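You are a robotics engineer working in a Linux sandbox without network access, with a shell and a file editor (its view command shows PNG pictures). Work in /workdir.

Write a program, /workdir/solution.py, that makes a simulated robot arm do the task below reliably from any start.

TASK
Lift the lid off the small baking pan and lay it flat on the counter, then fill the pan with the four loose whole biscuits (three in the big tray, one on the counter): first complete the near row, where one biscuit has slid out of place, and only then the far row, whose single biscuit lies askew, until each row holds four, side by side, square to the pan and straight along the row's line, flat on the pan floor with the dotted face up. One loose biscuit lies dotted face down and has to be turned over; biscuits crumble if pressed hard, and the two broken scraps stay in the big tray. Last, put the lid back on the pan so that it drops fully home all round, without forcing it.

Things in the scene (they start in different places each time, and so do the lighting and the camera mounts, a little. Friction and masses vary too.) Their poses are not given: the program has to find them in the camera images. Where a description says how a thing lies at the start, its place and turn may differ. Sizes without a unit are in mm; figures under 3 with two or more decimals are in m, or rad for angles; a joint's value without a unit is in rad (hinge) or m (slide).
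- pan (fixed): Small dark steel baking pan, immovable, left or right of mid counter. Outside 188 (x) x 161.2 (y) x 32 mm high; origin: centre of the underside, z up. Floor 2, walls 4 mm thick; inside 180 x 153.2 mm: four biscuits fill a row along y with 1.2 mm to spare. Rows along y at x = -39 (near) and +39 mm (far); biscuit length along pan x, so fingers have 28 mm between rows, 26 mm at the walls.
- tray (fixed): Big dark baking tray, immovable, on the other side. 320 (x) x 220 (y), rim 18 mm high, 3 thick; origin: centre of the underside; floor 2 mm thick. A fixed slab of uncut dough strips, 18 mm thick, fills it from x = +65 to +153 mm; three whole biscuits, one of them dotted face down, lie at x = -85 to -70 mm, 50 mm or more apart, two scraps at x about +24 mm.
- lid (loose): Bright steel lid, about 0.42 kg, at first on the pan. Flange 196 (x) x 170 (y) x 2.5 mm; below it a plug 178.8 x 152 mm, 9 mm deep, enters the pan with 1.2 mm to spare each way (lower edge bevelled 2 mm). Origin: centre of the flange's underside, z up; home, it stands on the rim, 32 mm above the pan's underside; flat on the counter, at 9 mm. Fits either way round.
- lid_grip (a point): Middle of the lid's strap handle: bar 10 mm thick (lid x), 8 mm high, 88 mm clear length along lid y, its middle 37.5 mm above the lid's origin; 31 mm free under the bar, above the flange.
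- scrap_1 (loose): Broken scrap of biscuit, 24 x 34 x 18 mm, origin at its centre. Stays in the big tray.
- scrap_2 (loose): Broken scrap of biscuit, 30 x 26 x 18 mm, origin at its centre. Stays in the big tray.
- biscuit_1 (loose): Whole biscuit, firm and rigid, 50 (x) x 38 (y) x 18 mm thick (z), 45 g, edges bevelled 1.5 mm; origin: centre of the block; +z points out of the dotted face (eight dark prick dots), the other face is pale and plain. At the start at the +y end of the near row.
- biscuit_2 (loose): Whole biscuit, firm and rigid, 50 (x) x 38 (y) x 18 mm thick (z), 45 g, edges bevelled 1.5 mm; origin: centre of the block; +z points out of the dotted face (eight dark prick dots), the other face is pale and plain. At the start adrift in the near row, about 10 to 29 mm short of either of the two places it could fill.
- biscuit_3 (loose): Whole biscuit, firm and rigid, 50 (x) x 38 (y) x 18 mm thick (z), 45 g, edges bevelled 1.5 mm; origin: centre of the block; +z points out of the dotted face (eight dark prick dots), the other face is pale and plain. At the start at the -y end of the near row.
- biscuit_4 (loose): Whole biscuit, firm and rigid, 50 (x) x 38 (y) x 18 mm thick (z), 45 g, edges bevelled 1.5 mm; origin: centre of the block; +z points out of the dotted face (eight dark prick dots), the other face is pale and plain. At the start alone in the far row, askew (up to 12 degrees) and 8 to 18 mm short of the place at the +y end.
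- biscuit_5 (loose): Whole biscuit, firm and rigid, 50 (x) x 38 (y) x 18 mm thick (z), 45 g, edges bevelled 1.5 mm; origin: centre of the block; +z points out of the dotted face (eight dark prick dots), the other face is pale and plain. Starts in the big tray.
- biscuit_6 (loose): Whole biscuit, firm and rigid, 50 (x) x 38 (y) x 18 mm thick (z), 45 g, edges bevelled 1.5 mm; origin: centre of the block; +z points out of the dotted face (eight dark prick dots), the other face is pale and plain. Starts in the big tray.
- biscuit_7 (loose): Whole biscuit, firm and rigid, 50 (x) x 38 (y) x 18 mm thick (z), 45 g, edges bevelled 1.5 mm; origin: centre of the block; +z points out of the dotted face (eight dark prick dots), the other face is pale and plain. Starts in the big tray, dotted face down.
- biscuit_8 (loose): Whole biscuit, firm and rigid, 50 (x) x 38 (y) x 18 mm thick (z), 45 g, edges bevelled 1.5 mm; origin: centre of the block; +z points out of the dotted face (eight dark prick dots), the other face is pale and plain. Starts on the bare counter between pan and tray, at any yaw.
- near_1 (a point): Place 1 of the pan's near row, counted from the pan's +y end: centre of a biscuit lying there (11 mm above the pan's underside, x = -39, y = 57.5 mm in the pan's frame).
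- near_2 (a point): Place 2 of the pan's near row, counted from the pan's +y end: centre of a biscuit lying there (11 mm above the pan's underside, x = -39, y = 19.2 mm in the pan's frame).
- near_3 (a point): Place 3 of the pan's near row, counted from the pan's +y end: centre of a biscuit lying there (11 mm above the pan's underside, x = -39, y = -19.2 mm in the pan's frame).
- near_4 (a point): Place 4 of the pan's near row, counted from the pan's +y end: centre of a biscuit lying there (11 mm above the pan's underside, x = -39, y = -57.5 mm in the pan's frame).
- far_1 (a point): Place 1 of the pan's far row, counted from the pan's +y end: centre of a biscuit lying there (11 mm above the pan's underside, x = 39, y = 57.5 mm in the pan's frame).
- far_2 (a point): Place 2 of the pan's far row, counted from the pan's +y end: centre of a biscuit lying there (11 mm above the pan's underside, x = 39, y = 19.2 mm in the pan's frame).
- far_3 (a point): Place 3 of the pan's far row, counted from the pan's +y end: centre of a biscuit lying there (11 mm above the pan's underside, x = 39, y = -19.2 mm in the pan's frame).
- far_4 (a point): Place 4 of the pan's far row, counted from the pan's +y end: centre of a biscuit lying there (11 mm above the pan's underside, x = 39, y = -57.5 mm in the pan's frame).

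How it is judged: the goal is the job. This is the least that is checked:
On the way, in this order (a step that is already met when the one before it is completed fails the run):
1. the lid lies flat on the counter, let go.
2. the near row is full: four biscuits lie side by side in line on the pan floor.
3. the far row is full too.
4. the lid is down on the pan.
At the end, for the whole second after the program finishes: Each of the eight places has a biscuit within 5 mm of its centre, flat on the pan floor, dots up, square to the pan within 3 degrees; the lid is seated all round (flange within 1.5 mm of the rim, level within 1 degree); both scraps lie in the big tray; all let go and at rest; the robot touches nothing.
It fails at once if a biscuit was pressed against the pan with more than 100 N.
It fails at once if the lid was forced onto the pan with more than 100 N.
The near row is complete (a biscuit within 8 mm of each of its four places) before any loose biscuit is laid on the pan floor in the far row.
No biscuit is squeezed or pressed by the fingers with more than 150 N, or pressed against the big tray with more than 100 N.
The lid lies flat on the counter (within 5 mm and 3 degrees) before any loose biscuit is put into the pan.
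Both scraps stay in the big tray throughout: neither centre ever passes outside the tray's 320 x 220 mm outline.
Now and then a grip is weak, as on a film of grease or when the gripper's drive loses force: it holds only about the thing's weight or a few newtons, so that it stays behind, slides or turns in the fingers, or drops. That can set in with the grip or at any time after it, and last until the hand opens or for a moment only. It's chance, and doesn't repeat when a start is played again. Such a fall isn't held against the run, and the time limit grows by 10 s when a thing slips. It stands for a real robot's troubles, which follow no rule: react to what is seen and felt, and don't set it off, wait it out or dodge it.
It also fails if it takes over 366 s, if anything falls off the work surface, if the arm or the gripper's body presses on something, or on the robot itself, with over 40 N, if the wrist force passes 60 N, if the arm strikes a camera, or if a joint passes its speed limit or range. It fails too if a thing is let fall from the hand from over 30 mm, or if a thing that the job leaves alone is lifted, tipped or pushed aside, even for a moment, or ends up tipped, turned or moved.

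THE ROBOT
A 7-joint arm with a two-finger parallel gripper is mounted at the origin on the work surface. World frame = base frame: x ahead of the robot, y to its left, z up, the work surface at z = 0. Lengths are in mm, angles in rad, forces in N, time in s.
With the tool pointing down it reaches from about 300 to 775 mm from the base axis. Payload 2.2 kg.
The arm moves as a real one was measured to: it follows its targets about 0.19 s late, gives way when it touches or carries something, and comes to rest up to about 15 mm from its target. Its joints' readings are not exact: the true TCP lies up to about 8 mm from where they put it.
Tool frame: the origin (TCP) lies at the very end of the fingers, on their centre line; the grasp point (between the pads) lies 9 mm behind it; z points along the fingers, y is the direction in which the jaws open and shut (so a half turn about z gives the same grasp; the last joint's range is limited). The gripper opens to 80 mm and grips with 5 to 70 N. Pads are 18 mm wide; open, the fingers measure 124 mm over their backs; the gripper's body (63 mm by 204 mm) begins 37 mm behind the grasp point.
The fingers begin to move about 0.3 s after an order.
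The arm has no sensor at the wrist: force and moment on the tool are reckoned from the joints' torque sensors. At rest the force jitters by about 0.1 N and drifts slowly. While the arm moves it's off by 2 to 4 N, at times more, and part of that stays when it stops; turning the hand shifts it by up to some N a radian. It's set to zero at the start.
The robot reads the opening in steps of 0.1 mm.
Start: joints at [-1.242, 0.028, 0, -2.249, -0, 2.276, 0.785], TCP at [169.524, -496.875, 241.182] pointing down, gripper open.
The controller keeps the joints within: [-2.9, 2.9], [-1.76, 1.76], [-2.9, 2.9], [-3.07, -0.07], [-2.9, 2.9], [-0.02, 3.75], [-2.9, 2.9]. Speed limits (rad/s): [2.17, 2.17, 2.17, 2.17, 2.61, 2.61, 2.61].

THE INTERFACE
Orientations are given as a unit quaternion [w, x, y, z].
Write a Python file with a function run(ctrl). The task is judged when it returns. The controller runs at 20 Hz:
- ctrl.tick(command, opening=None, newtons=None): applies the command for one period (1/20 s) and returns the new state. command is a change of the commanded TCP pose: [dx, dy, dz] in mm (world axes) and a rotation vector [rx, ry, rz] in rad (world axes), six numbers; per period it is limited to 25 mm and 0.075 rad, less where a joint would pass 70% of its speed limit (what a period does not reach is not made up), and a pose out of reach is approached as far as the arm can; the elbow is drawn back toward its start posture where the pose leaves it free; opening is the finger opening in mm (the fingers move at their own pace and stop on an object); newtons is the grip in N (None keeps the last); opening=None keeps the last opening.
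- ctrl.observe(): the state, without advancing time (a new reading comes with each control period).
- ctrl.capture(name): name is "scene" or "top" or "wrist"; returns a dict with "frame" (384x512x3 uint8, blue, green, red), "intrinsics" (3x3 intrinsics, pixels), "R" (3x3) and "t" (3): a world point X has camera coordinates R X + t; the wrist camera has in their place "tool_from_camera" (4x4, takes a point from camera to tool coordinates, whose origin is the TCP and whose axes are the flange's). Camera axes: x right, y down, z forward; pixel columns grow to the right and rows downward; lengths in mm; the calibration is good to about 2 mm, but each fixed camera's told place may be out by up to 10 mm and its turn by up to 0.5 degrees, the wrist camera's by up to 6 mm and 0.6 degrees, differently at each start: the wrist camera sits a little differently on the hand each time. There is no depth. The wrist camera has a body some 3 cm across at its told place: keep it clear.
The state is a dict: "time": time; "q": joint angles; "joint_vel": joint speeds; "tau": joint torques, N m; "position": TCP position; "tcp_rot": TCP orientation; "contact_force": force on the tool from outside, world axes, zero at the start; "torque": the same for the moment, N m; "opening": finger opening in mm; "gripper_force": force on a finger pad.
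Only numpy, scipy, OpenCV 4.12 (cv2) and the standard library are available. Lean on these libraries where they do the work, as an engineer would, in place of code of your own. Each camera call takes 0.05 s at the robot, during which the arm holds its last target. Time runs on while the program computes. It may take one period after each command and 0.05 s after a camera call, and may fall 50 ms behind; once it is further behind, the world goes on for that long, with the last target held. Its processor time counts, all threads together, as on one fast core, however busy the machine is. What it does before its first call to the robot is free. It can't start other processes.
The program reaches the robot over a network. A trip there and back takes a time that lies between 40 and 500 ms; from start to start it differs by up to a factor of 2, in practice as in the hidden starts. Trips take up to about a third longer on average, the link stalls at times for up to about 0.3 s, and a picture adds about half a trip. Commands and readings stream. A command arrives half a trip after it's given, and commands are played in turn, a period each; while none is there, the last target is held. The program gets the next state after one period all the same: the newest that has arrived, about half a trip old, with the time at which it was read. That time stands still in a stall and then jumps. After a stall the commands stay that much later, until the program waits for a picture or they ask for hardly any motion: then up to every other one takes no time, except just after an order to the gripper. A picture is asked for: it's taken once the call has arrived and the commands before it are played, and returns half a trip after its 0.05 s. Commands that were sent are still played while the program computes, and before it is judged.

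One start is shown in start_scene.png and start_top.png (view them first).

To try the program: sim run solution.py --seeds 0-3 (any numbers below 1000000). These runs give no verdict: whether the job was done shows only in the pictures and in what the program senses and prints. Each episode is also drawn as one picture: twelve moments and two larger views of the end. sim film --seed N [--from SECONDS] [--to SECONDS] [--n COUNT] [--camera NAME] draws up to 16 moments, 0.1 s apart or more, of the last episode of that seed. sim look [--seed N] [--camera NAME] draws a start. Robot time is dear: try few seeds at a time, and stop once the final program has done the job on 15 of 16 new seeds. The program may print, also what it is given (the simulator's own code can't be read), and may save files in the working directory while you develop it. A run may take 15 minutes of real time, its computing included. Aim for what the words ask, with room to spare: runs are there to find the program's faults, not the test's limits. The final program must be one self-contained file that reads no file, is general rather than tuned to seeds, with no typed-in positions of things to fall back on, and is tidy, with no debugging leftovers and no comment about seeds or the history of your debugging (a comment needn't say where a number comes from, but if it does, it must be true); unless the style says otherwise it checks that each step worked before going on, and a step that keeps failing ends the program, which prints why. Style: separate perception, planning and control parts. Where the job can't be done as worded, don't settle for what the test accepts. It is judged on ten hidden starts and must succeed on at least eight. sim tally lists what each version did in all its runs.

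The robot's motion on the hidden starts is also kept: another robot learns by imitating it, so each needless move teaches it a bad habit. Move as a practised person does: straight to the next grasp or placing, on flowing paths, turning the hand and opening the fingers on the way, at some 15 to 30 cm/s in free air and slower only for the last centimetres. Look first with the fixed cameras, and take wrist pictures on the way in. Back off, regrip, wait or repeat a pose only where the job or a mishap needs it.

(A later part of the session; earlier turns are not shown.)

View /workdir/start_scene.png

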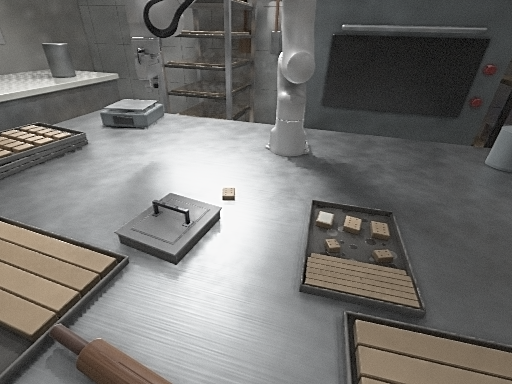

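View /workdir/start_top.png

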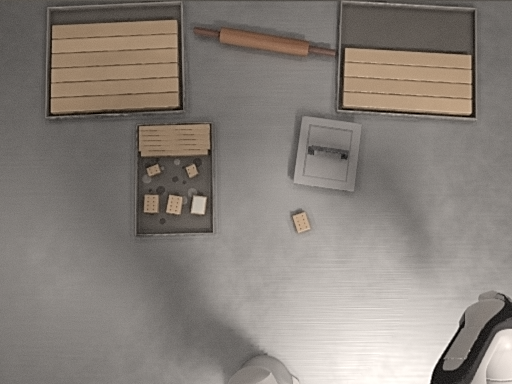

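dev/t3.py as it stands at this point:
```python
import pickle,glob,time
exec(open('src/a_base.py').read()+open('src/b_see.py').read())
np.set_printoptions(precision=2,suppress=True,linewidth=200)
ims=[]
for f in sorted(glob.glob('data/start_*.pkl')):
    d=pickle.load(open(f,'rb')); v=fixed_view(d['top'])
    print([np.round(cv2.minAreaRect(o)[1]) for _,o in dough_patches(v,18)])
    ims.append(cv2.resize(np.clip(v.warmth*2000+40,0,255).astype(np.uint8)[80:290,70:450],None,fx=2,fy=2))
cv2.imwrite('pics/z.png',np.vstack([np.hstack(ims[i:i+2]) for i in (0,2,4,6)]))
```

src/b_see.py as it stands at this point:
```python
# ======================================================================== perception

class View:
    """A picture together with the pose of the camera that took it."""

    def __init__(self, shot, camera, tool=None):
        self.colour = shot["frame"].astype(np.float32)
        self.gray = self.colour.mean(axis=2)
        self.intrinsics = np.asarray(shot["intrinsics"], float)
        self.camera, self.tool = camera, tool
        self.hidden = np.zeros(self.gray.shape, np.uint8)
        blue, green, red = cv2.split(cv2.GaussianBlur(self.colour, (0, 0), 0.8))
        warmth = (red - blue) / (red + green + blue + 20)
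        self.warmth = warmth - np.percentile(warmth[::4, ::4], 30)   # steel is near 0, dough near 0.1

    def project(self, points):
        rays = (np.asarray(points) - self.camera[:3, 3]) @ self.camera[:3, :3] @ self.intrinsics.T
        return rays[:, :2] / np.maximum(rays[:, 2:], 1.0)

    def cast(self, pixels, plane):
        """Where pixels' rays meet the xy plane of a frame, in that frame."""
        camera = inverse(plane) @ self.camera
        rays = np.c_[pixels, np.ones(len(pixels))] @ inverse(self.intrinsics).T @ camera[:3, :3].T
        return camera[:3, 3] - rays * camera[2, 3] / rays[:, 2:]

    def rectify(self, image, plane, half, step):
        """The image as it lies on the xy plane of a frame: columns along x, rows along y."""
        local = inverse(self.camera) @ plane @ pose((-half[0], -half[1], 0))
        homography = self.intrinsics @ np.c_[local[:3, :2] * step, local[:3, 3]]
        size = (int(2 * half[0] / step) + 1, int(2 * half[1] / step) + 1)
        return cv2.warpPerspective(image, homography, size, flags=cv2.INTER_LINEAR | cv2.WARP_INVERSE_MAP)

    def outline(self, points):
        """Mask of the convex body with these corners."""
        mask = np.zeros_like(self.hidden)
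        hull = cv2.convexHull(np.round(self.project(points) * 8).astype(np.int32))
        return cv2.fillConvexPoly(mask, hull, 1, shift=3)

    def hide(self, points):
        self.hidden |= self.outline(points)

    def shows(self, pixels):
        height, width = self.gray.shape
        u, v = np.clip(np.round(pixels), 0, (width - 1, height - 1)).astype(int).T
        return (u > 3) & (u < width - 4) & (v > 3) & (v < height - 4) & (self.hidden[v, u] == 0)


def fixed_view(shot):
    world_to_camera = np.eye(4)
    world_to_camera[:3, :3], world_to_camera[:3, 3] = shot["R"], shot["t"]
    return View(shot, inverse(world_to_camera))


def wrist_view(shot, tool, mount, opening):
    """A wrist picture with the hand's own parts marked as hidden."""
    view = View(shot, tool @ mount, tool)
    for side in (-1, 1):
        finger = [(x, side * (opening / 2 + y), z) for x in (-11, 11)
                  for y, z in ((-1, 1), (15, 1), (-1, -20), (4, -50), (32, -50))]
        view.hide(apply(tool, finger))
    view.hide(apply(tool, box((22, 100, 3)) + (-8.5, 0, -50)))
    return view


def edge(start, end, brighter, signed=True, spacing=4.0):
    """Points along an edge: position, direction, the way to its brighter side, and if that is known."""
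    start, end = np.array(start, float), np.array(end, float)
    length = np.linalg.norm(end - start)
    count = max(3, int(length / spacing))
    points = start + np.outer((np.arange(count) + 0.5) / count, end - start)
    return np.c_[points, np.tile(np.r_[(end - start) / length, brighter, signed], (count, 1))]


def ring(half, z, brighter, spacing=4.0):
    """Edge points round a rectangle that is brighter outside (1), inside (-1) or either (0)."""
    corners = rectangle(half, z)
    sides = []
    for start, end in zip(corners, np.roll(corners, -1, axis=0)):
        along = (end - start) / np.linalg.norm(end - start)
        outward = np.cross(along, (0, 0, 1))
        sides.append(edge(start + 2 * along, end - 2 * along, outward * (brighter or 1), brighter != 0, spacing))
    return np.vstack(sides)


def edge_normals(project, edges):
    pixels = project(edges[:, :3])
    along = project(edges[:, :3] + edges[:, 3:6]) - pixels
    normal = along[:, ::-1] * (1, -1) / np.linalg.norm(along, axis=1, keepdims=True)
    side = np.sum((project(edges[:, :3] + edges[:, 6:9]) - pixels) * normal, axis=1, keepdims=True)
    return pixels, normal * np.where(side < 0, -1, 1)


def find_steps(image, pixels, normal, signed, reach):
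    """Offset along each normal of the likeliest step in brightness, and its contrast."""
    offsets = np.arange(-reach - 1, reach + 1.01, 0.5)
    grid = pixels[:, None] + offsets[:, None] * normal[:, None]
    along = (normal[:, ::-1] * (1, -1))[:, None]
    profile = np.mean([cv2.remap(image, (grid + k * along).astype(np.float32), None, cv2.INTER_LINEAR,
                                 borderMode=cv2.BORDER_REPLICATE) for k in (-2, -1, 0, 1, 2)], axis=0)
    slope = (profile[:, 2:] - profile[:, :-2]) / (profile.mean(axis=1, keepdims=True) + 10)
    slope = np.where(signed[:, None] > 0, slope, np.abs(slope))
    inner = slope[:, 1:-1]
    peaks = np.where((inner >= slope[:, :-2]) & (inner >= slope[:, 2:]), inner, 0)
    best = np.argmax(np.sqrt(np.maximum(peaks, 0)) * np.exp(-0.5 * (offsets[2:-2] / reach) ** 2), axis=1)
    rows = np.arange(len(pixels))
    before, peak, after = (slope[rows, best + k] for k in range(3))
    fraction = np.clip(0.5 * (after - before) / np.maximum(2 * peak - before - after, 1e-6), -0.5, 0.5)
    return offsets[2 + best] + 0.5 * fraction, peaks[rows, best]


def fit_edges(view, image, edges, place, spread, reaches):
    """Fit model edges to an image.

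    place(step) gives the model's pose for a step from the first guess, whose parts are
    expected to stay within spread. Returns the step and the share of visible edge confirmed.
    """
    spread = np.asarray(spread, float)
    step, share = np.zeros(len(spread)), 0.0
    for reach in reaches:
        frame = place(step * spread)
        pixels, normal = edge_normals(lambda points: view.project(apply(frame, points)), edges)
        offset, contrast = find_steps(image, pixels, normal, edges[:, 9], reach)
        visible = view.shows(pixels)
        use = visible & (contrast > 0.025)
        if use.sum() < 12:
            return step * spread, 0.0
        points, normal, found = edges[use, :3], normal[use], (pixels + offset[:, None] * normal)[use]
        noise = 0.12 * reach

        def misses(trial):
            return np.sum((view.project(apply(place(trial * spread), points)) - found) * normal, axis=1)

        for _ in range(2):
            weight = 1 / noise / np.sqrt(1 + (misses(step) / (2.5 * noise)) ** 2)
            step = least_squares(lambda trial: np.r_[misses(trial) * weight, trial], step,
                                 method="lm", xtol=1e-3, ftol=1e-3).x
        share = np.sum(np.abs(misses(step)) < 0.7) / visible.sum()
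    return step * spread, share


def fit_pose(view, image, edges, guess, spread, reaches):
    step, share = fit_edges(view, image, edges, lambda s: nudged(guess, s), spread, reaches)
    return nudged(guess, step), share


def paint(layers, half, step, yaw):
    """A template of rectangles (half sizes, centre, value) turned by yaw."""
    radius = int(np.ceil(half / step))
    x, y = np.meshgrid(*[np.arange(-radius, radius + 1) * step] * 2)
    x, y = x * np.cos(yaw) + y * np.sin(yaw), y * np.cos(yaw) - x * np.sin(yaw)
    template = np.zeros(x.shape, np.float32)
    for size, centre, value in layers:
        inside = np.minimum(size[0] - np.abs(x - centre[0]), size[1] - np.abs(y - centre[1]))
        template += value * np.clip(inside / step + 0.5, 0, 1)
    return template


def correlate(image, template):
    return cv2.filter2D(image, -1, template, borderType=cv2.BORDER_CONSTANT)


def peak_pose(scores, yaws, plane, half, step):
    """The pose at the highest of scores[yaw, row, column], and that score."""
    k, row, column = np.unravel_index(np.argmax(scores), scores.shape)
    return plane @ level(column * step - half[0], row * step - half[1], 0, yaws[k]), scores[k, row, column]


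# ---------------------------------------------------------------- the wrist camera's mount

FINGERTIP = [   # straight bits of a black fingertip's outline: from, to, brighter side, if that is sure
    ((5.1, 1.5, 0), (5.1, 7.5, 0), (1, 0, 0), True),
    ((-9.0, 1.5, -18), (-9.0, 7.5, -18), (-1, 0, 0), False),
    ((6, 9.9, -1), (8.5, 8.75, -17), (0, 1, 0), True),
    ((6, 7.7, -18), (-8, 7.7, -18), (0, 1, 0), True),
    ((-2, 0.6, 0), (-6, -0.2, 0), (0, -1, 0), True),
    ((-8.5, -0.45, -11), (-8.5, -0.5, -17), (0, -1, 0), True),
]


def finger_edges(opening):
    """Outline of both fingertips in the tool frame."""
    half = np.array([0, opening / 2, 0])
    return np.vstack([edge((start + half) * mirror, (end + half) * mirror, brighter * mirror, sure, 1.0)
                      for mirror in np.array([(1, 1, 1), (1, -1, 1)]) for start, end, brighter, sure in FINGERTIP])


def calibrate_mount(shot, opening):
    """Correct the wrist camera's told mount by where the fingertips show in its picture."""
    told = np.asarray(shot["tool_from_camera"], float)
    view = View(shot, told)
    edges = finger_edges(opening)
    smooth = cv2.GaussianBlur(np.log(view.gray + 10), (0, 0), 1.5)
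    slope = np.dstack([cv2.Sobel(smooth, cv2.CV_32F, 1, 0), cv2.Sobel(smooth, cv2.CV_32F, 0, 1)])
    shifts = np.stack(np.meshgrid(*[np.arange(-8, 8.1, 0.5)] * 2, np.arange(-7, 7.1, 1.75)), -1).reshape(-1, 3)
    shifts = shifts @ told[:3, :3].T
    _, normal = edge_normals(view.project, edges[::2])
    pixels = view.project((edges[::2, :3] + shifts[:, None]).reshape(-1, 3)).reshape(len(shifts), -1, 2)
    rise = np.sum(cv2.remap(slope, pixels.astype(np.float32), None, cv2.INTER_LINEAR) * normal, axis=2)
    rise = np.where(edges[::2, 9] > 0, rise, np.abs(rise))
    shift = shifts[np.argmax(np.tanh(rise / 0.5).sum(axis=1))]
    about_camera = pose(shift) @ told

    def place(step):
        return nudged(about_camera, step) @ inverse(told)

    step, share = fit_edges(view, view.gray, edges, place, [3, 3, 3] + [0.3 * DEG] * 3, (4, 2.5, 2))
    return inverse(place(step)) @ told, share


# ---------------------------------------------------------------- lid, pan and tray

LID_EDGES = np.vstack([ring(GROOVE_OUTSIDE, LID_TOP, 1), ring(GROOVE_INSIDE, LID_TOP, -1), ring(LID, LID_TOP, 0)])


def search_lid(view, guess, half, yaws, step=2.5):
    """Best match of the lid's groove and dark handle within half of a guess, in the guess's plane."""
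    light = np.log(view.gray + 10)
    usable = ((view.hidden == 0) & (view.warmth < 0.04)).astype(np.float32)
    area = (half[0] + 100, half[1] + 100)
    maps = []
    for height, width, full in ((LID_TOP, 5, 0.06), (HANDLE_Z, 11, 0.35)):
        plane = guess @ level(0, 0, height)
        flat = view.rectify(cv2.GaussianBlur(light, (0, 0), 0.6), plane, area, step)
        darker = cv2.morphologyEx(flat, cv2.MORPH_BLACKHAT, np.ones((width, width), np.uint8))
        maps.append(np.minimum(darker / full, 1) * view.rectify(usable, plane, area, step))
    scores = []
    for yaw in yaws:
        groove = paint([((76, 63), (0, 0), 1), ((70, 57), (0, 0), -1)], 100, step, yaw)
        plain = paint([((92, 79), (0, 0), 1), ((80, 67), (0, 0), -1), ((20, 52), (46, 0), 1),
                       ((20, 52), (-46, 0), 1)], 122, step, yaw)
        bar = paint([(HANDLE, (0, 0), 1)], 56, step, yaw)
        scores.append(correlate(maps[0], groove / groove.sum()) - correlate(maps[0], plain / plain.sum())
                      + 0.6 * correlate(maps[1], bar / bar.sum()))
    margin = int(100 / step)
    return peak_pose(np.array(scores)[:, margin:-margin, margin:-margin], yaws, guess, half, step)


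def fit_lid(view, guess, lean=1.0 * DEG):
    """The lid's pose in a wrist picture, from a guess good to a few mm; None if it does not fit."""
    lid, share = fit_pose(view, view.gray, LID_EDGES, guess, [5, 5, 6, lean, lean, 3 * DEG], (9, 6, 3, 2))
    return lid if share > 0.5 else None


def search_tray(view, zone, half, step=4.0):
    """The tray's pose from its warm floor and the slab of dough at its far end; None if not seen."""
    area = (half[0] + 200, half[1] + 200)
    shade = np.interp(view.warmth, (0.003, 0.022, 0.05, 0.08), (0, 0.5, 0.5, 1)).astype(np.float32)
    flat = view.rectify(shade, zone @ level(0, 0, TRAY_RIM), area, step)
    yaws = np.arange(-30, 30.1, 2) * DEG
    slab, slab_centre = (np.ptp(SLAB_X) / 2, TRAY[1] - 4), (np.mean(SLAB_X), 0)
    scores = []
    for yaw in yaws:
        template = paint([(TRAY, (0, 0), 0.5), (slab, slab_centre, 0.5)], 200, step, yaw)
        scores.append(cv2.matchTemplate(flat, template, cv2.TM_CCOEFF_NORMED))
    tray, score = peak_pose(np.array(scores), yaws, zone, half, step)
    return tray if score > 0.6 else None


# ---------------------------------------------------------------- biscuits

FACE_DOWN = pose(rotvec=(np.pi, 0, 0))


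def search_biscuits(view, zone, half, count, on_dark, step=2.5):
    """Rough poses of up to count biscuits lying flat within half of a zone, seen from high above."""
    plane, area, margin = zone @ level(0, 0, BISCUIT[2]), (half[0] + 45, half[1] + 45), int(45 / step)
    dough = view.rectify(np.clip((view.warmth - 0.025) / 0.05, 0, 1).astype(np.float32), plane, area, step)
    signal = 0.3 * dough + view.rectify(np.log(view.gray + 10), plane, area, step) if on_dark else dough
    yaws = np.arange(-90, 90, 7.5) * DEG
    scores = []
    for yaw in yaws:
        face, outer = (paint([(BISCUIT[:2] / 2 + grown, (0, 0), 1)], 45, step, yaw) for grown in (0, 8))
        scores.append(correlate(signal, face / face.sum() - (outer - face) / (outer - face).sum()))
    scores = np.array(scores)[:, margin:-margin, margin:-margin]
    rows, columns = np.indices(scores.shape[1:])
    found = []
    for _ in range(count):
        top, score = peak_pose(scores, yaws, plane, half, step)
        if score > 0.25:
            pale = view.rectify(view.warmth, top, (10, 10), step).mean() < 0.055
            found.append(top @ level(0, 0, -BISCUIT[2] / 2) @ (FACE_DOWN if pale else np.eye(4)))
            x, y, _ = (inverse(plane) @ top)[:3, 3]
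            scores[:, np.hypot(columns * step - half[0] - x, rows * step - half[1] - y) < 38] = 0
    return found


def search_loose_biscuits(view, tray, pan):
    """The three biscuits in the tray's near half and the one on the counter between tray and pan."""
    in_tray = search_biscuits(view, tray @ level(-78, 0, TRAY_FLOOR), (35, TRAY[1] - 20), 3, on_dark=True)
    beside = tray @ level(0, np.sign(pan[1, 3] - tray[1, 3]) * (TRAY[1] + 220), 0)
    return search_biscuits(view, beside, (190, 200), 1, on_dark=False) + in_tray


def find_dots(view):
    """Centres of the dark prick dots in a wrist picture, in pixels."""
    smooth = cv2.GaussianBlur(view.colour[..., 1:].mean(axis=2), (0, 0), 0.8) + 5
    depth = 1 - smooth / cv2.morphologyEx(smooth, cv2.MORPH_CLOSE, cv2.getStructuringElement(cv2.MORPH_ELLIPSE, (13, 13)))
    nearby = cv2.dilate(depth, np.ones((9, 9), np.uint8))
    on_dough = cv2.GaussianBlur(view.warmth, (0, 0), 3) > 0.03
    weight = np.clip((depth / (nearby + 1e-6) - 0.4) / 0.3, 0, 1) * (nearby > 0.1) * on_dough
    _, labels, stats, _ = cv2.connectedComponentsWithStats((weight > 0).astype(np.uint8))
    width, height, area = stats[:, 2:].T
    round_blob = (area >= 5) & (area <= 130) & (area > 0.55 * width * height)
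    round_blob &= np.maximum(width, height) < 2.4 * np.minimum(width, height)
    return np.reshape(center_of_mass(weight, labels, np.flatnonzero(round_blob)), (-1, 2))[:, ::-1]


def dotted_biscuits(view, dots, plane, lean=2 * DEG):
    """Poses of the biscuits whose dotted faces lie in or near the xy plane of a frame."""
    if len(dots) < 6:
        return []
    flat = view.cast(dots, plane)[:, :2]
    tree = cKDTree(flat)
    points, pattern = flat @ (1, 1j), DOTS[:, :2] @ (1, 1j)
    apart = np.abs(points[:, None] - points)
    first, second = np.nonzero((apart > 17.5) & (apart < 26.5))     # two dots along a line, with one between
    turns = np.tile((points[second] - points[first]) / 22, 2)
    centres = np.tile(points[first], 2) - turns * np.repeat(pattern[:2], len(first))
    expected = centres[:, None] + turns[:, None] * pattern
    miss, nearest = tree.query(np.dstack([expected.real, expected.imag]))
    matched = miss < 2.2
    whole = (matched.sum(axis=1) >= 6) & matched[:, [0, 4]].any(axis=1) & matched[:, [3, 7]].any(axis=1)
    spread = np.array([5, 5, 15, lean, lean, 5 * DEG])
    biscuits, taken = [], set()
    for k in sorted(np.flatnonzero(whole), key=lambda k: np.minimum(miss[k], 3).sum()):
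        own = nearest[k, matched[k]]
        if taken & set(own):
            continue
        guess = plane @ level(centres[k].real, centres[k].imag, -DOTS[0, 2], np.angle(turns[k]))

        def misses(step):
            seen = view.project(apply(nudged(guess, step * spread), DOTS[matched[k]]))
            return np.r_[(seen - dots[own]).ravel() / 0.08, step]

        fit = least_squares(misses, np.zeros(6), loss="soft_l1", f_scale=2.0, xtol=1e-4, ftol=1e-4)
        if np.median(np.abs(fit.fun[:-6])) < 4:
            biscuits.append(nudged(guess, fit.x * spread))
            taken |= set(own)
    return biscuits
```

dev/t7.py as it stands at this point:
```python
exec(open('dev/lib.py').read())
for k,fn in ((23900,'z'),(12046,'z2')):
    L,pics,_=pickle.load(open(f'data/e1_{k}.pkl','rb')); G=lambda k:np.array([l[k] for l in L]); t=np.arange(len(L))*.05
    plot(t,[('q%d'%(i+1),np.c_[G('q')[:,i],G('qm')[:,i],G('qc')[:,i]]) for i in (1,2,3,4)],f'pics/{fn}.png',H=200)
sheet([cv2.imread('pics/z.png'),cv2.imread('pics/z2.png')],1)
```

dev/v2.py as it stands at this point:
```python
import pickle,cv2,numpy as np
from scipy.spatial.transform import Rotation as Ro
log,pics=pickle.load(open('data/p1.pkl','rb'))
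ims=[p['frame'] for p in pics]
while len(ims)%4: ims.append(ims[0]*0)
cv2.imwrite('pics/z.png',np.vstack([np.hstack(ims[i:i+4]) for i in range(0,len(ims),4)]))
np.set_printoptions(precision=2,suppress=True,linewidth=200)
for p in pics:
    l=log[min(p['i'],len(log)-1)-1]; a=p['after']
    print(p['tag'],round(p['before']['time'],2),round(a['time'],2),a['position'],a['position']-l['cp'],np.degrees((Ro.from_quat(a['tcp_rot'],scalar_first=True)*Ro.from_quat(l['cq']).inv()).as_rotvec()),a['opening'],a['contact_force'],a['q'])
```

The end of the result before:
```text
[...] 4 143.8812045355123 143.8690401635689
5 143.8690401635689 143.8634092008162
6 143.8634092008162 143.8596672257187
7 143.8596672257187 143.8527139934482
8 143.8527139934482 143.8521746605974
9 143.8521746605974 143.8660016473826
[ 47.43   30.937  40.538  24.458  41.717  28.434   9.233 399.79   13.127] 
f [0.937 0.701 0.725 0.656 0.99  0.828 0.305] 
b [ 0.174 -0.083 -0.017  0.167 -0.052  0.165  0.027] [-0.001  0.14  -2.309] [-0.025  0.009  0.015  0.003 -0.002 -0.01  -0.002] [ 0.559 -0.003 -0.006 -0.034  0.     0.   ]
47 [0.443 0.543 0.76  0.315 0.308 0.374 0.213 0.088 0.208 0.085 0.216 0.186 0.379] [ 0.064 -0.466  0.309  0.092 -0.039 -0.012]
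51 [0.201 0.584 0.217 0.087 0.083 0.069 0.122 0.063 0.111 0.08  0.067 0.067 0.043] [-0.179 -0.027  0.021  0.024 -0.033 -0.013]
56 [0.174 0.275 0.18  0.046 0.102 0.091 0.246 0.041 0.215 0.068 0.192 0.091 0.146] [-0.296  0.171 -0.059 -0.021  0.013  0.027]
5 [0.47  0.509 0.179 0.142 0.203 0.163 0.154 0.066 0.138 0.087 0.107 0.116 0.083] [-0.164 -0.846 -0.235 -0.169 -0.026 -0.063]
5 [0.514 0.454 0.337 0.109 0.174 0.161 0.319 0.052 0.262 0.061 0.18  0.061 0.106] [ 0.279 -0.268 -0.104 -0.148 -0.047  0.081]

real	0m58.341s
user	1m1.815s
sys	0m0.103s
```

```bash
cd /workdir; sed -e 's/^sg=np.r_.*/sg=np.r_[[.003]*7,.01,.003,[1]*7,[.3]*7,.01,.1,3,[1e-4]*7,.003,.01,.01,.3,.3,.3]; x0[33]=107\/219.2/' -e 's/range(10):/range(7):/' dev/id4.py > dev/id5.py; sed -e 's/^sg=np.r_.*/sg=np.r_[[.2]*7,.01,.2,[1]*7,[.3]*7,.01,.1,3,[1e-4]*7,.003,.01,.01,.3,.3,.3]; x0[33]=107\/219.2/' -e 's/range(10):/range(7):/' dev/id4.py > dev/id6.py; export OMP_NUM_THREADS=1; python3 dev/id5.py > /tmp/5 & python3 dev/id6.py > /tmp/6; wait; tail -9 /tmp/5 /tmp/6 2>/dev/null || (tail -n9 /tmp/5; tail -n9 /tmp/6)
```

```text
6 167.82075571018726 167.82320467102107
[ 40.002  30.     49.992  24.999  35.002  25.001  10.    400.509  14.999] 
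f [0.698 1.071 0.906 0.699 0.823 0.73  0.339] 
b [ 0.177 -0.085 -0.013  0.162 -0.034  0.139  0.028] [-0.001  0.14  -2.299] [-0.  0.  0.  0. -0. -0. -0.] [ 0.489 -0.002 -0.005 -0.124  0.     0.   ]
47 [0.433 0.511 0.799 0.318 0.308 0.393 0.228 0.097 0.226 0.091 0.201 0.197 0.366] [-0.062 -0.653  0.327  0.087 -0.064 -0.065]
51 [0.261 0.679 0.34  0.13  0.087 0.11  0.129 0.083 0.127 0.079 0.093 0.064 0.051] [-0.177 -0.033 -0.047  0.035 -0.011 -0.01 ]
56 [0.225 0.269 0.234 0.056 0.045 0.121 0.258 0.051 0.226 0.057 0.205 0.052 0.153] [-0.359  0.299 -0.03  -0.019  0.03   0.041]
5 [0.511 0.567 0.167 0.206 0.214 0.197 0.176 0.054 0.175 0.084 0.141 0.129 0.092] [-0.262 -0.795 -0.124 -0.181 -0.035 -0.057]
5 [0.475 0.484 0.384 0.051 0.127 0.17  0.243 0.074 0.249 0.076 0.186 0.024 0.127] [ 0.109  0.006 -0.05  -0.12  -0.081  0.105]
6 161.20869204848157 161.23192993842918
[ 47.189  32.249  40.548  23.953  41.729  26.111   9.654 400.294  14.352] 
f [0.828 1.095 0.793 0.689 0.965 0.746 0.326] 
b [ 0.191 -0.06  -0.003  0.159 -0.052  0.146  0.028] [-0.001  0.14  -2.28 ] [-0.  0.  0.  0. -0. -0. -0.] [ 0.489 -0.002 -0.006 -0.096  0.     0.   ]
47 [0.423 0.539 0.8   0.32  0.304 0.387 0.228 0.099 0.223 0.089 0.204 0.195 0.368] [-0.036 -0.621  0.305  0.111 -0.074 -0.058]
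51 [0.244 0.625 0.314 0.106 0.078 0.098 0.124 0.078 0.12  0.077 0.088 0.059 0.052] [-0.155  0.003 -0.04   0.031 -0.021 -0.009]
56 [0.234 0.308 0.207 0.044 0.044 0.124 0.246 0.049 0.215 0.057 0.199 0.047 0.149] [-0.335  0.223 -0.021 -0.036  0.022  0.038]
5 [0.513 0.54  0.18  0.149 0.231 0.195 0.149 0.053 0.136 0.083 0.14  0.128 0.096] [-0.223 -0.714 -0.141 -0.153 -0.039 -0.064]
5 [0.528 0.434 0.391 0.073 0.158 0.176 0.259 0.069 0.247 0.075 0.192 0.024 0.121] [ 0.161  0.049 -0.066 -0.143 -0.074  0.124]
```

```bash
cd /workdir; python3 - <<'E'
s=open('src/b_see.py').read()
a=s.index('FINGERTIP = ['); b=s.index('def finger_edges')
s=s[:a]+'''FINGERTIP = [   # straight bits of a black fingertip's outline: from, to, brighter side, if that is sure
    ((6.0, 1.5, -1.4), (6.0, 7.5, -1.4), (1, 0, 0), True),
    ((-8.1, 1.5, -19.4), (-8.1, 7.5, -19.4), (-1, 0, 0), False),
    ((6.9, 9.9, -2.4), (9.4, 8.75, -18.4), (0, 1, 0), True),
    ((6.9, 7.7, -19.4), (-7.1, 7.7, -19.4), (0, 1, 0), True),
    ((-1.1, 0.6, -1.4), (-5.1, -0.2, -1.4), (0, -1, 0), True),
    ((-7.6, -0.45, -12.4), (-7.6, -0.5, -18.4), (0, -1, 0), True),
]


'''+s[b:]
s=s.replace("(-1, 1), (15, 1), (-1, -20), (4, -50), (32, -50))]","(-1, 0), (15, 0), (-1, -21), (4, -50), (32, -50))]").replace("for x in (-11, 11)","for x in (-10, 11)").replace("(-8.5, 0, -50)","(-8, 0, -51)")
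s=s.replace('''# ---------------------------------------------------------------- lid, pan and tray
''','''def levelled_mount(mount, tool, flat_thing):
    """The mount turned about the fingertips so that a thing known to lie level is seen level."""
    turn = np.cross(flat_thing[:3, 2], (0, 0, 1))
    return pose(rotvec=tool[:3, :3].T @ turn) @ mount


# ---------------------------------------------------------------- lid, pan and tray
''')
s=s.replace('''def search_tray''','''PAN_EDGES = np.vstack([ring(PAN_OUTSIDE, PAN_RIM, 0), ring(PAN_INSIDE, PAN_RIM, 0)])


def fit_pan(view, guess):
    """The pan's pose from its rim in a wrist picture, from a guess good to a mm or two."""
    spread = [1.0, 1.0, 0.7, 0.1 * DEG, 0.1 * DEG, 0.5 * DEG]
    return fit_pose(view, view.gray, PAN_EDGES, guess, spread, (4, 3, 2))


def search_tray''')
open('src/b_see.py','w').write(s)
E
cat > dev/t8.py <<'E'
exec(open('dev/lib.py').read())
ims=[]
for k in (719,23900,12046):
    log,pics,_=pickle.load(open(f'data/e1_{k}.pkl','rb')); M,_=calibrate_mount(pics[1],80.47); print(twist(M,pics[1]['tool_from_camera'])*[1,1,1,57,57,57])
    top=fixed_view(pics[0]); lid,_=search_lid(top,level(540,0,32),(220,480),np.arange(-30,30.1,3)*DEG)
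    W=lambda i:wrist_view(pics[i],meas(pics[i]['after']),M,pics[i]['after']['opening'])
    v=W(3); g,sc=search_lid(v,lid,(25,25),np.arange(-4,4.1,2)*DEG); t=time.process_time(); lid=fit_lid(v,g,3*DEG); print(show(lid),time.process_time()-t)
    for name,e in (('groove',LID_EDGES[LID_EDGES[:,9]>0]),('flange',LID_EDGES[LID_EDGES[:,9]==0])): print(name,show(inverse(lid)@fit_pose(v,v.gray,e,lid,[3,3,3,.05,.05,.05],(2,2))[0]))
    M=levelled_mount(M,v.tool,lid); lid=fit_lid(W(3),g,3*DEG); print(show(lid)); l2=fit_lid(W(4),lid,3*DEG); print(show(l2))
    pan0=level(*lid[:2,3],lid[2,3]-32,yaw_of(lid))
    for i in (6,7,8,12,13):
        v=W(i); t=time.process_time(); pan,sh=fit_pan(v,pan0); t1=time.process_time(); B=dotted_biscuits(v,find_dots(v),pan@level(0,0,20))
        print(' pan',show(inverse(pan0)@pan),round(sh,2),[show(inverse(pan)@b)[:4] for b in B if abs((inverse(pan)@b)[1,3])>52],round(t1-t,3),round(time.process_time()-t1,3))
        if i in (7,13):
            im=cv2.resize((255*(pics[i]['frame']/255)**.7).astype(np.uint8),None,fx=1.9,fy=1.9,interpolation=cv2.INTER_CUBIC)
            for u in v.project(apply(pan,PAN_EDGES[:,:3])): cv2.circle(im,tuple(((u+.5)*1.9).astype(int)),1,(0,0,255))
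            ims.append(im[:660])
sheet(ims,2)
E
OMP_NUM_THREADS=1 python3 dev/t8.py
```

View /workdir/pics/z.png

```text
[ 3.59 -2.51  3.12 -0.5  -0.3   0.24]
[ 522.13 -324.81   35.67    7.57   -0.11   -1.64] 0.01828045300000003
groove [-0.08 -0.    0.48  0.04 -0.19  0.08]
flange [-0.2   0.1  -0.6   0.01 -0.14 -0.2 ]
[ 521.49 -321.66   35.52    7.57   -0.     -0.  ]
[ 521.24 -321.25   36.41    7.52   -0.25    0.19]
 pan [-0.15  0.12  0.74 -0.14 -0.08  0.19] 0.81 [array([-38.21,  57.33,  11.95,   0.34]), array([ -38.5 ,  -57.02,   11.57, -179.81])] 0.011 0.029
 pan [ 0.11  0.4   0.67 -0.03 -0.05  0.06] 0.83 [array([-38.67, -57.37,  11.42, 179.8 ]), array([-38.8 ,  57.23,  11.94,  -0.06])] 0.012 0.027
 pan [ 0.02  0.15  0.67  0.09 -0.22  0.21] 0.91 [array([ -38.11,   57.74,   11.41, -179.97])] 0.011 0.023
 pan [-0.29  0.27  0.87  0.05 -0.07 -0.24] 0.45 [array([-37.24,  57.12,  12.78, 179.88]), array([-37.94, -57.83,  11.7 , 179.92])] 0.01 0.029
 pan [ 0.01  0.21  1.1  -0.01 -0.47  0.07] 0.81 [array([-37.74,  57.51,  11.71,  -0.07]), array([-38.8 , -57.99,  10.45, 179.7 ])] 0.011 0.029
[ 2.26  3.67  1.83 -0.22 -0.07  0.04]
[497.29 144.65  35.67  -3.2   -0.9   -0.45] 0.018129043000000067
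groove [-0.18 -0.02  0.06  0.07 -0.53 -0.03]
flange [-0.12  0.04 -0.2  -0.01 -0.12 -0.03]
[495.57 145.63  35.38  -3.21  -0.01  -0.  ]
[496.17 146.6   35.74  -3.17   0.03   0.05]
 pan [-0.56  1.01  0.72  0.1  -0.2   0.03] 0.96 [array([-39.43,  57.33,  10.66, 179.93]), array([-39.22, -57.49,  11.42, 179.74])] 0.011 0.024
 pan [ 0.72  0.89  0.73 -0.02 -0.04  0.21] 0.98 [array([-39.38,  57.27,  10.72,  -0.  ]), array([-39.29, -57.95,  10.78,   0.1 ])] 0.011 0.025
 pan [ 0.12  0.9   0.62 -0.05 -0.18  0.01] 0.69 [array([-39.42,  57.05,  10.78,   0.18])] 0.011 0.023
 pan [ 0.12 -0.02  0.55 -0.16 -0.25 -0.14] 0.48 [array([-39.43,  58.2 ,  11.86,   0.31]), array([ -39.  ,  -56.9 ,   11.1 , -179.66])] 0.01 0.029
 pan [ 0.52  0.23  0.16 -0.23 -0.24 -0.06] 0.35 [array([-39.44,  58.21,  11.58,   0.28]), array([ -38.73,  -56.54,   11.41, -179.73])] 0.011 0.031
[ 5.06  0.26  0.35  0.45 -0.24  0.11]
[ 479.24 -253.24   35.67  -15.83   -0.47   -1.1 ] 0.01812877299999993
groove [-0.02 -0.05  0.26 -0.01 -0.05  0.07]
flange [-0.07  0.1  -0.32  0.02 -0.09 -0.07]
[ 478.95 -250.9    35.63  -15.84    0.      0.  ]
[ 479.44 -250.68   36.05  -16.     -0.      0.19]
 pan [-0.57  0.19  0.23  0.05 -0.26 -0.03] 0.84 [array([-38.31,  57.55,  12.39,   0.17]), array([ -38.39,  -57.15,   11.29, -179.98])] 0.012 0.026
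 pan [ 0.65  0.27  0.33  0.05 -0.11 -0.01] 0.88 [array([ -38.33,  -57.63,   11.23, -180.  ]), array([-38.95,  57.23,  12.57, 179.9 ])] 0.012 0.028
 pan [ 0.21  0.61  0.51  0.03 -0.18  0.16] 0.88 [array([ -38.48,   57.48,   11.39, -179.8 ])] 0.012 0.024
 pan [ 0.31  0.08  1.32  0.01 -0.41  0.05] 0.7 [array([-38.  ,  57.58,  11.63, 179.92]), array([ -38.44,  -57.57,   10.79, -179.86])] 0.012 0.028
 pan [ 0.57  0.5   0.76  0.05 -0.25 -0.02] 0.62 [array([-38.43,  57.52,  11.64,   0.04]), array([ -38.29,  -57.23,   11.13, -179.85])] 0.011 0.029
```

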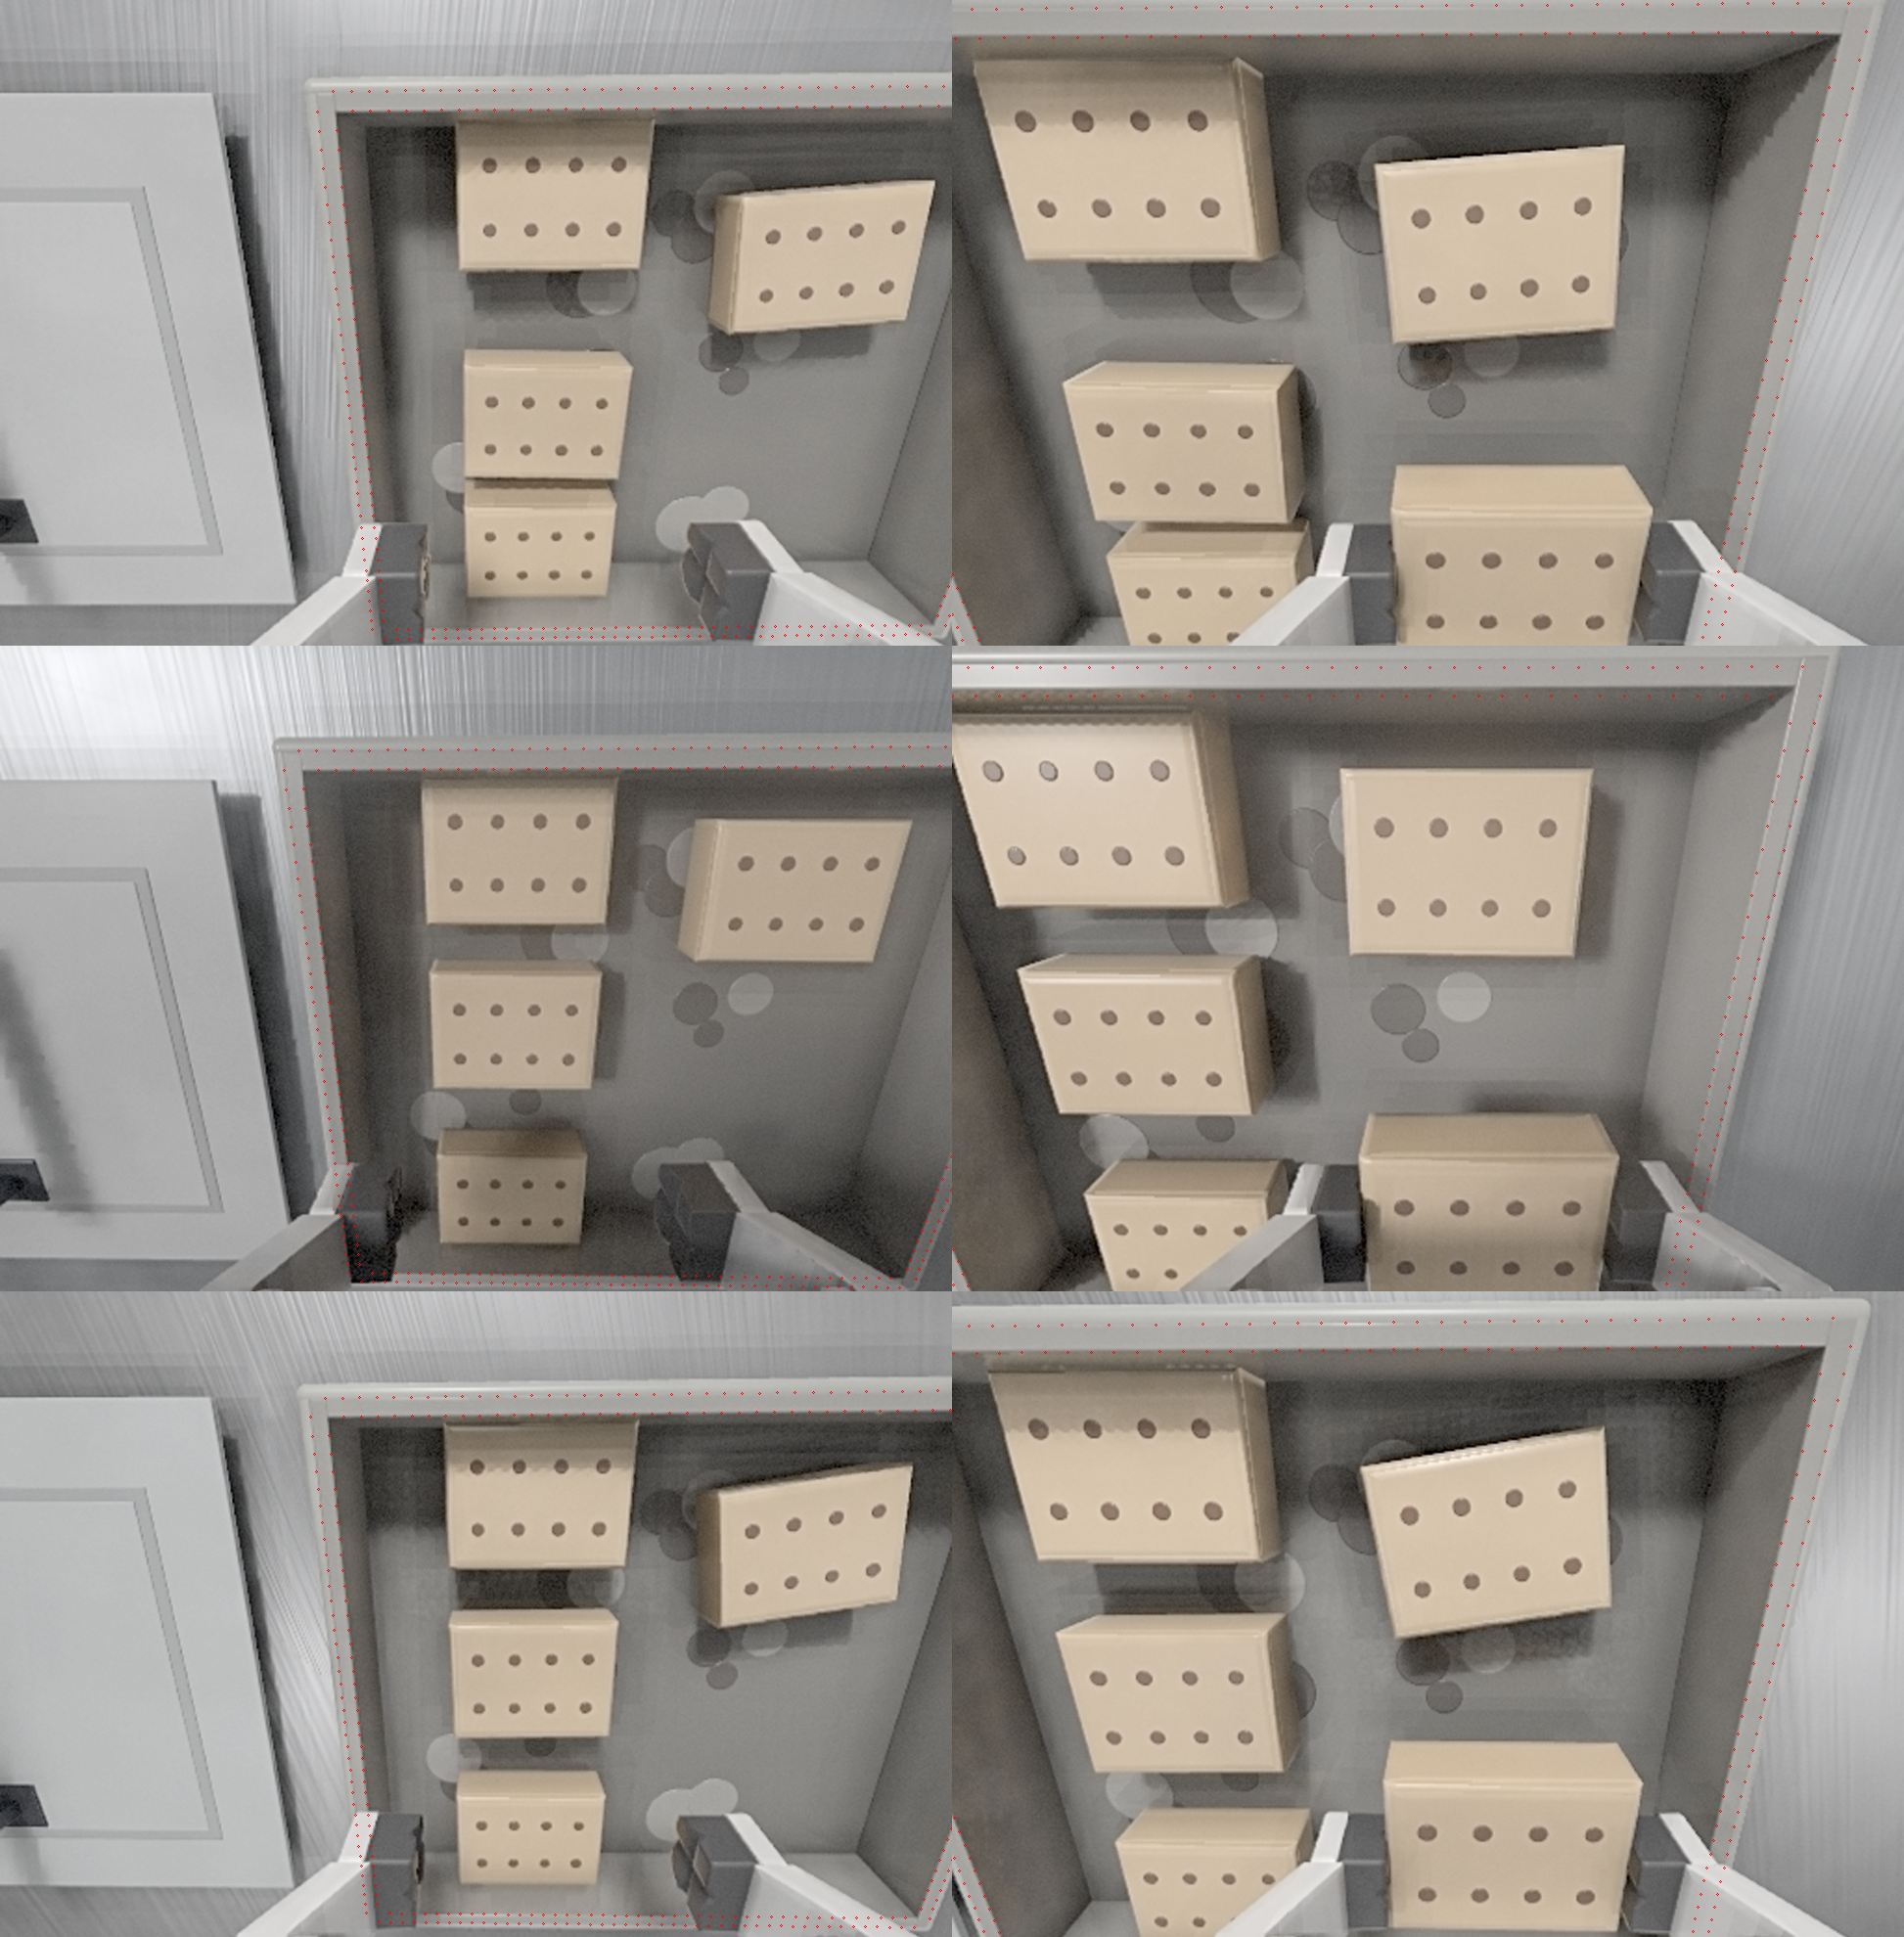

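```bash
cd /workdir; cat > dev/t9.py <<'E'
exec(open('dev/lib.py').read())
log,pics=pickle.load(open('data/p1.pkl','rb')); M,_=calibrate_mount(pics[1],80.47)
for i in (13,14):
    v=wrist_view(pics[i],meas(pics[i]['after']),M,80); B=dotted_biscuits(v,find_dots(v),level(0,0,22)); b=B[0]; print([show(x) for x in B])
    c=v.cast(np.array([[272.,120] if i==13 else [302,118]]),b@level(0,0,9))[0]; g=b@level(*c[:2],9,wrap(-5*DEG-yaw_of(b)))
    for hx,hy in ((22,16),(22.5,16.5),(21.5,15.5)):
        p,sh=fit_pose(v,v.colour[...,0].copy(),ring((hx,hy),0,-1,2),g,[4,4,4,.01,.01,.1],(9,5,3,2)); print(hx,hy,show(inverse(b)@p),sh)
# postures
for r in (400,450,550,620):
  for rel in (50,70,90,110,130,150):
    m=ArmModel(START_JOINTS); m.commanded=np.array([0,.4,0,-2.3,0,2.7,.785-rel*DEG]); m.joints=m.commanded.copy(); m.command=m.pose=m.goal=kinematics(m.joints)[0]
    P=lambda t,z=25:np.r_[r,0,z,rel*DEG,t*DEG,0]; pts,_=timed_path(waypoint(m.pose),[(P(-30,70),200),(P(60,70),200),(P(60),30),(P(-40),100),(P(-40,45),20),(P(50),100),(P(50,45),20),(P(0),100)])
    Q=[];E=[];Z=[]
    for p in pts:
        m.step_to(hand_pose(p),0); Q.append(m.commanded); E.append(np.linalg.norm(twist(hand_pose(p),m.pose)[:3])); f=np.eye(4)
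        for l,a in list(zip(LINK_POSES,m.joints))[:5]: f=f@l@level(0,0,0,a)
        Z.append(f[2,3])
    Q=np.array(Q); print(r,rel,Q.min(0),Q.max(0),'v',(abs(np.diff(Q,axis=0))/.05/JOINT_SPEED).max().round(2),'e',round(max(E),1),'wz',round(min(Z)))
E
OMP_NUM_THREADS=1 python3 dev/t9.py
```

```text
[array([482.4 , 168.76,  14.84,   1.58,  -0.48,  -0.63]), array([466.1 ,  97.33,  15.2 ,  14.  ,  -0.66,  -0.84])]
22 16 [ 2.74 67.66 31.22 -6.49  2.63 -1.68] 0.6029411764705882
22.5 16.5 [ 2.85 67.25 27.25 -6.52  2.18 -1.61] 0.75
21.5 15.5 [ 2.58 68.07 35.05 -6.48  2.45 -1.58] 0.515625
[array([ 481.56,  169.95,   14.53, -178.39,    0.63,    0.58]), array([ 465.35,   98.68,   15.07, -165.87,    0.6 ,    0.79])]
22 16 [ -4.13 -67.72  16.66  -6.52  -4.01   1.74] 0.7941176470588235
22.5 16.5 [ -4.42 -67.37  13.56  -6.57  -2.96   1.5 ] 0.8676470588235294
21.5 15.5 [ -3.81 -67.96  19.67  -6.77  -4.89   1.91] 0.65625
400 50 [-1.63  0.14 -0.68 -2.84 -0.4   2.2  -2.33] [ 0.89  1.13  1.02 -2.3   1.94  3.47  0.35] v 0.67 e 9.5 wz 185
400 70 [-1.37  0.14 -0.83 -2.74 -0.59  2.14 -2.18] [ 1.12  0.74  1.03 -2.3   1.46  3.06  0.19] v 0.66 e 11.2 wz 210
400 90 [-0.77  0.14 -1.01 -2.74 -0.81  2.   -2.07] [ 1.37  0.77  0.47 -2.3   1.04  3.03  0.06] v 0.66 e 10.3 wz 207
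400 110 [-0.51  0.14 -1.04 -2.75 -1.04  1.84 -2.04] [ 1.51  0.88  0.22 -2.21  0.75  3.15 -0.09] v 0.65 e 14.6 wz 200
400 130 [-0.36  0.15 -1.01 -2.81 -0.87  1.68 -2.1 ] [ 1.36  0.85  0.13 -2.06  0.53  3.49 -0.58] v 0.64 e 30.3 wz 167
400 150 [-0.22  0.15 -0.91 -2.86 -0.4   1.57 -2.19] [ 0.95  0.75  0.09 -1.94  0.48  3.94 -1.38] v 0.68 e 33.5 wz 145
450 50 [-1.68  0.23 -0.37 -2.7  -0.36  2.1  -1.48] [ 0.53  1.37  1.25 -2.12  0.99  3.42  0.31] v 0.64 e 6.4 wz 169
450 70 [-1.29  0.23 -0.69 -2.59 -0.52  2.27 -2.07] [ 0.92  0.83  1.   -2.26  1.33  3.    0.12] v 0.64 e 7.7 wz 207
450 90 [-0.78  0.23 -0.88 -2.58 -0.69  2.05 -1.95] [ 1.15  0.74  0.51 -2.23  0.96  2.94 -0.06] v 0.64 e 7.1 wz 204
450 110 [-0.56  0.23 -1.03 -2.6  -0.86  1.84 -1.94] [ 1.35  0.87  0.28 -2.06  0.69  3.08 -0.24] v 0.64 e 8.7 wz 203
450 130 [-0.41  0.24 -0.93 -2.69 -0.72  1.64 -2.03] [ 1.31  0.91  0.2  -1.88  0.48  3.41 -0.69] v 0.64 e 16.2 wz 176
450 150 [-0.26  0.24 -0.76 -2.73 -0.37  1.48 -2.14] [ 0.9   0.84  0.12 -1.73  0.38  3.81 -1.38] v 0.66 e 18.1 wz 147
550 50 [-1.43  0.4  -0.26 -2.42 -0.31  1.93 -1.23] [ 0.38  1.38  1.17 -1.72  0.61  3.29  0.25] v 0.63 e 4.0 wz 161
550 70 [-1.04  0.4  -0.49 -2.3  -0.4   2.17 -1.8 ] [ 0.63  0.9   0.86 -1.89  1.05  2.86  0.03] v 0.62 e 2.1 wz 198
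550 90 [-0.74  0.4  -0.63 -2.3  -0.51  2.07 -1.73] [ 0.78  0.84  0.53 -1.92  0.8   2.77 -0.12] v 0.62 e 1.4 wz 195
550 110 [-0.56  0.4  -0.86 -2.31 -0.58  1.76 -1.75] [ 1.01  0.91  0.35 -1.68  0.6   2.9  -0.38] v 0.62 e 2.9 wz 197
550 130 [-0.41  0.39 -0.94 -2.39 -0.54  1.48 -1.88] [ 1.11  1.02  0.26 -1.42  0.43  3.26 -0.83] v 0.63 e 4.5 wz 186
550 150 [-0.25  0.37 -0.72 -2.45 -0.32  1.25 -2.06] [ 0.89  1.13  0.17 -1.16  0.26  3.6  -1.39] v 0.63 e 3.1 wz 154
620 50 [-1.25  0.4  -0.25 -2.3  -0.28  1.77 -1.23] [ 0.33  1.37  1.14 -1.35  0.56  3.18  0.18] v 0.63 e 2.7 wz 164
620 70 [-0.92  0.4  -0.41 -2.3  -0.36  2.04 -1.62] [ 0.5   0.97  0.77 -1.57  0.9   2.75 -0.04] v 0.56 e 1.3 wz 189
620 90 [-0.69  0.4  -0.53 -2.3  -0.47  2.03 -1.59] [ 0.63  0.98  0.52 -1.65  0.71  2.7  -0.2 ] v 0.48 e 1.5 wz 188
620 110 [-0.52  0.4  -0.71 -2.3  -0.52  1.66 -1.63] [ 0.79  1.1   0.38 -1.33  0.54  2.77 -0.39] v 0.57 e 1.6 wz 191
620 130 [-0.37  0.4  -0.86 -2.3  -0.44  1.29 -1.78] [ 0.92  1.3   0.3  -0.88  0.39  3.14 -0.76] v 0.62 e 2.3 wz 190
620 150 [-39.56  -8.28 -13.74  -2.3  -37.87  -2.06 -19.69] [ 0.63 15.64 64.91 73.47 10.04 16.39 27.73] v 485.11 e 1311.4 wz -308
```

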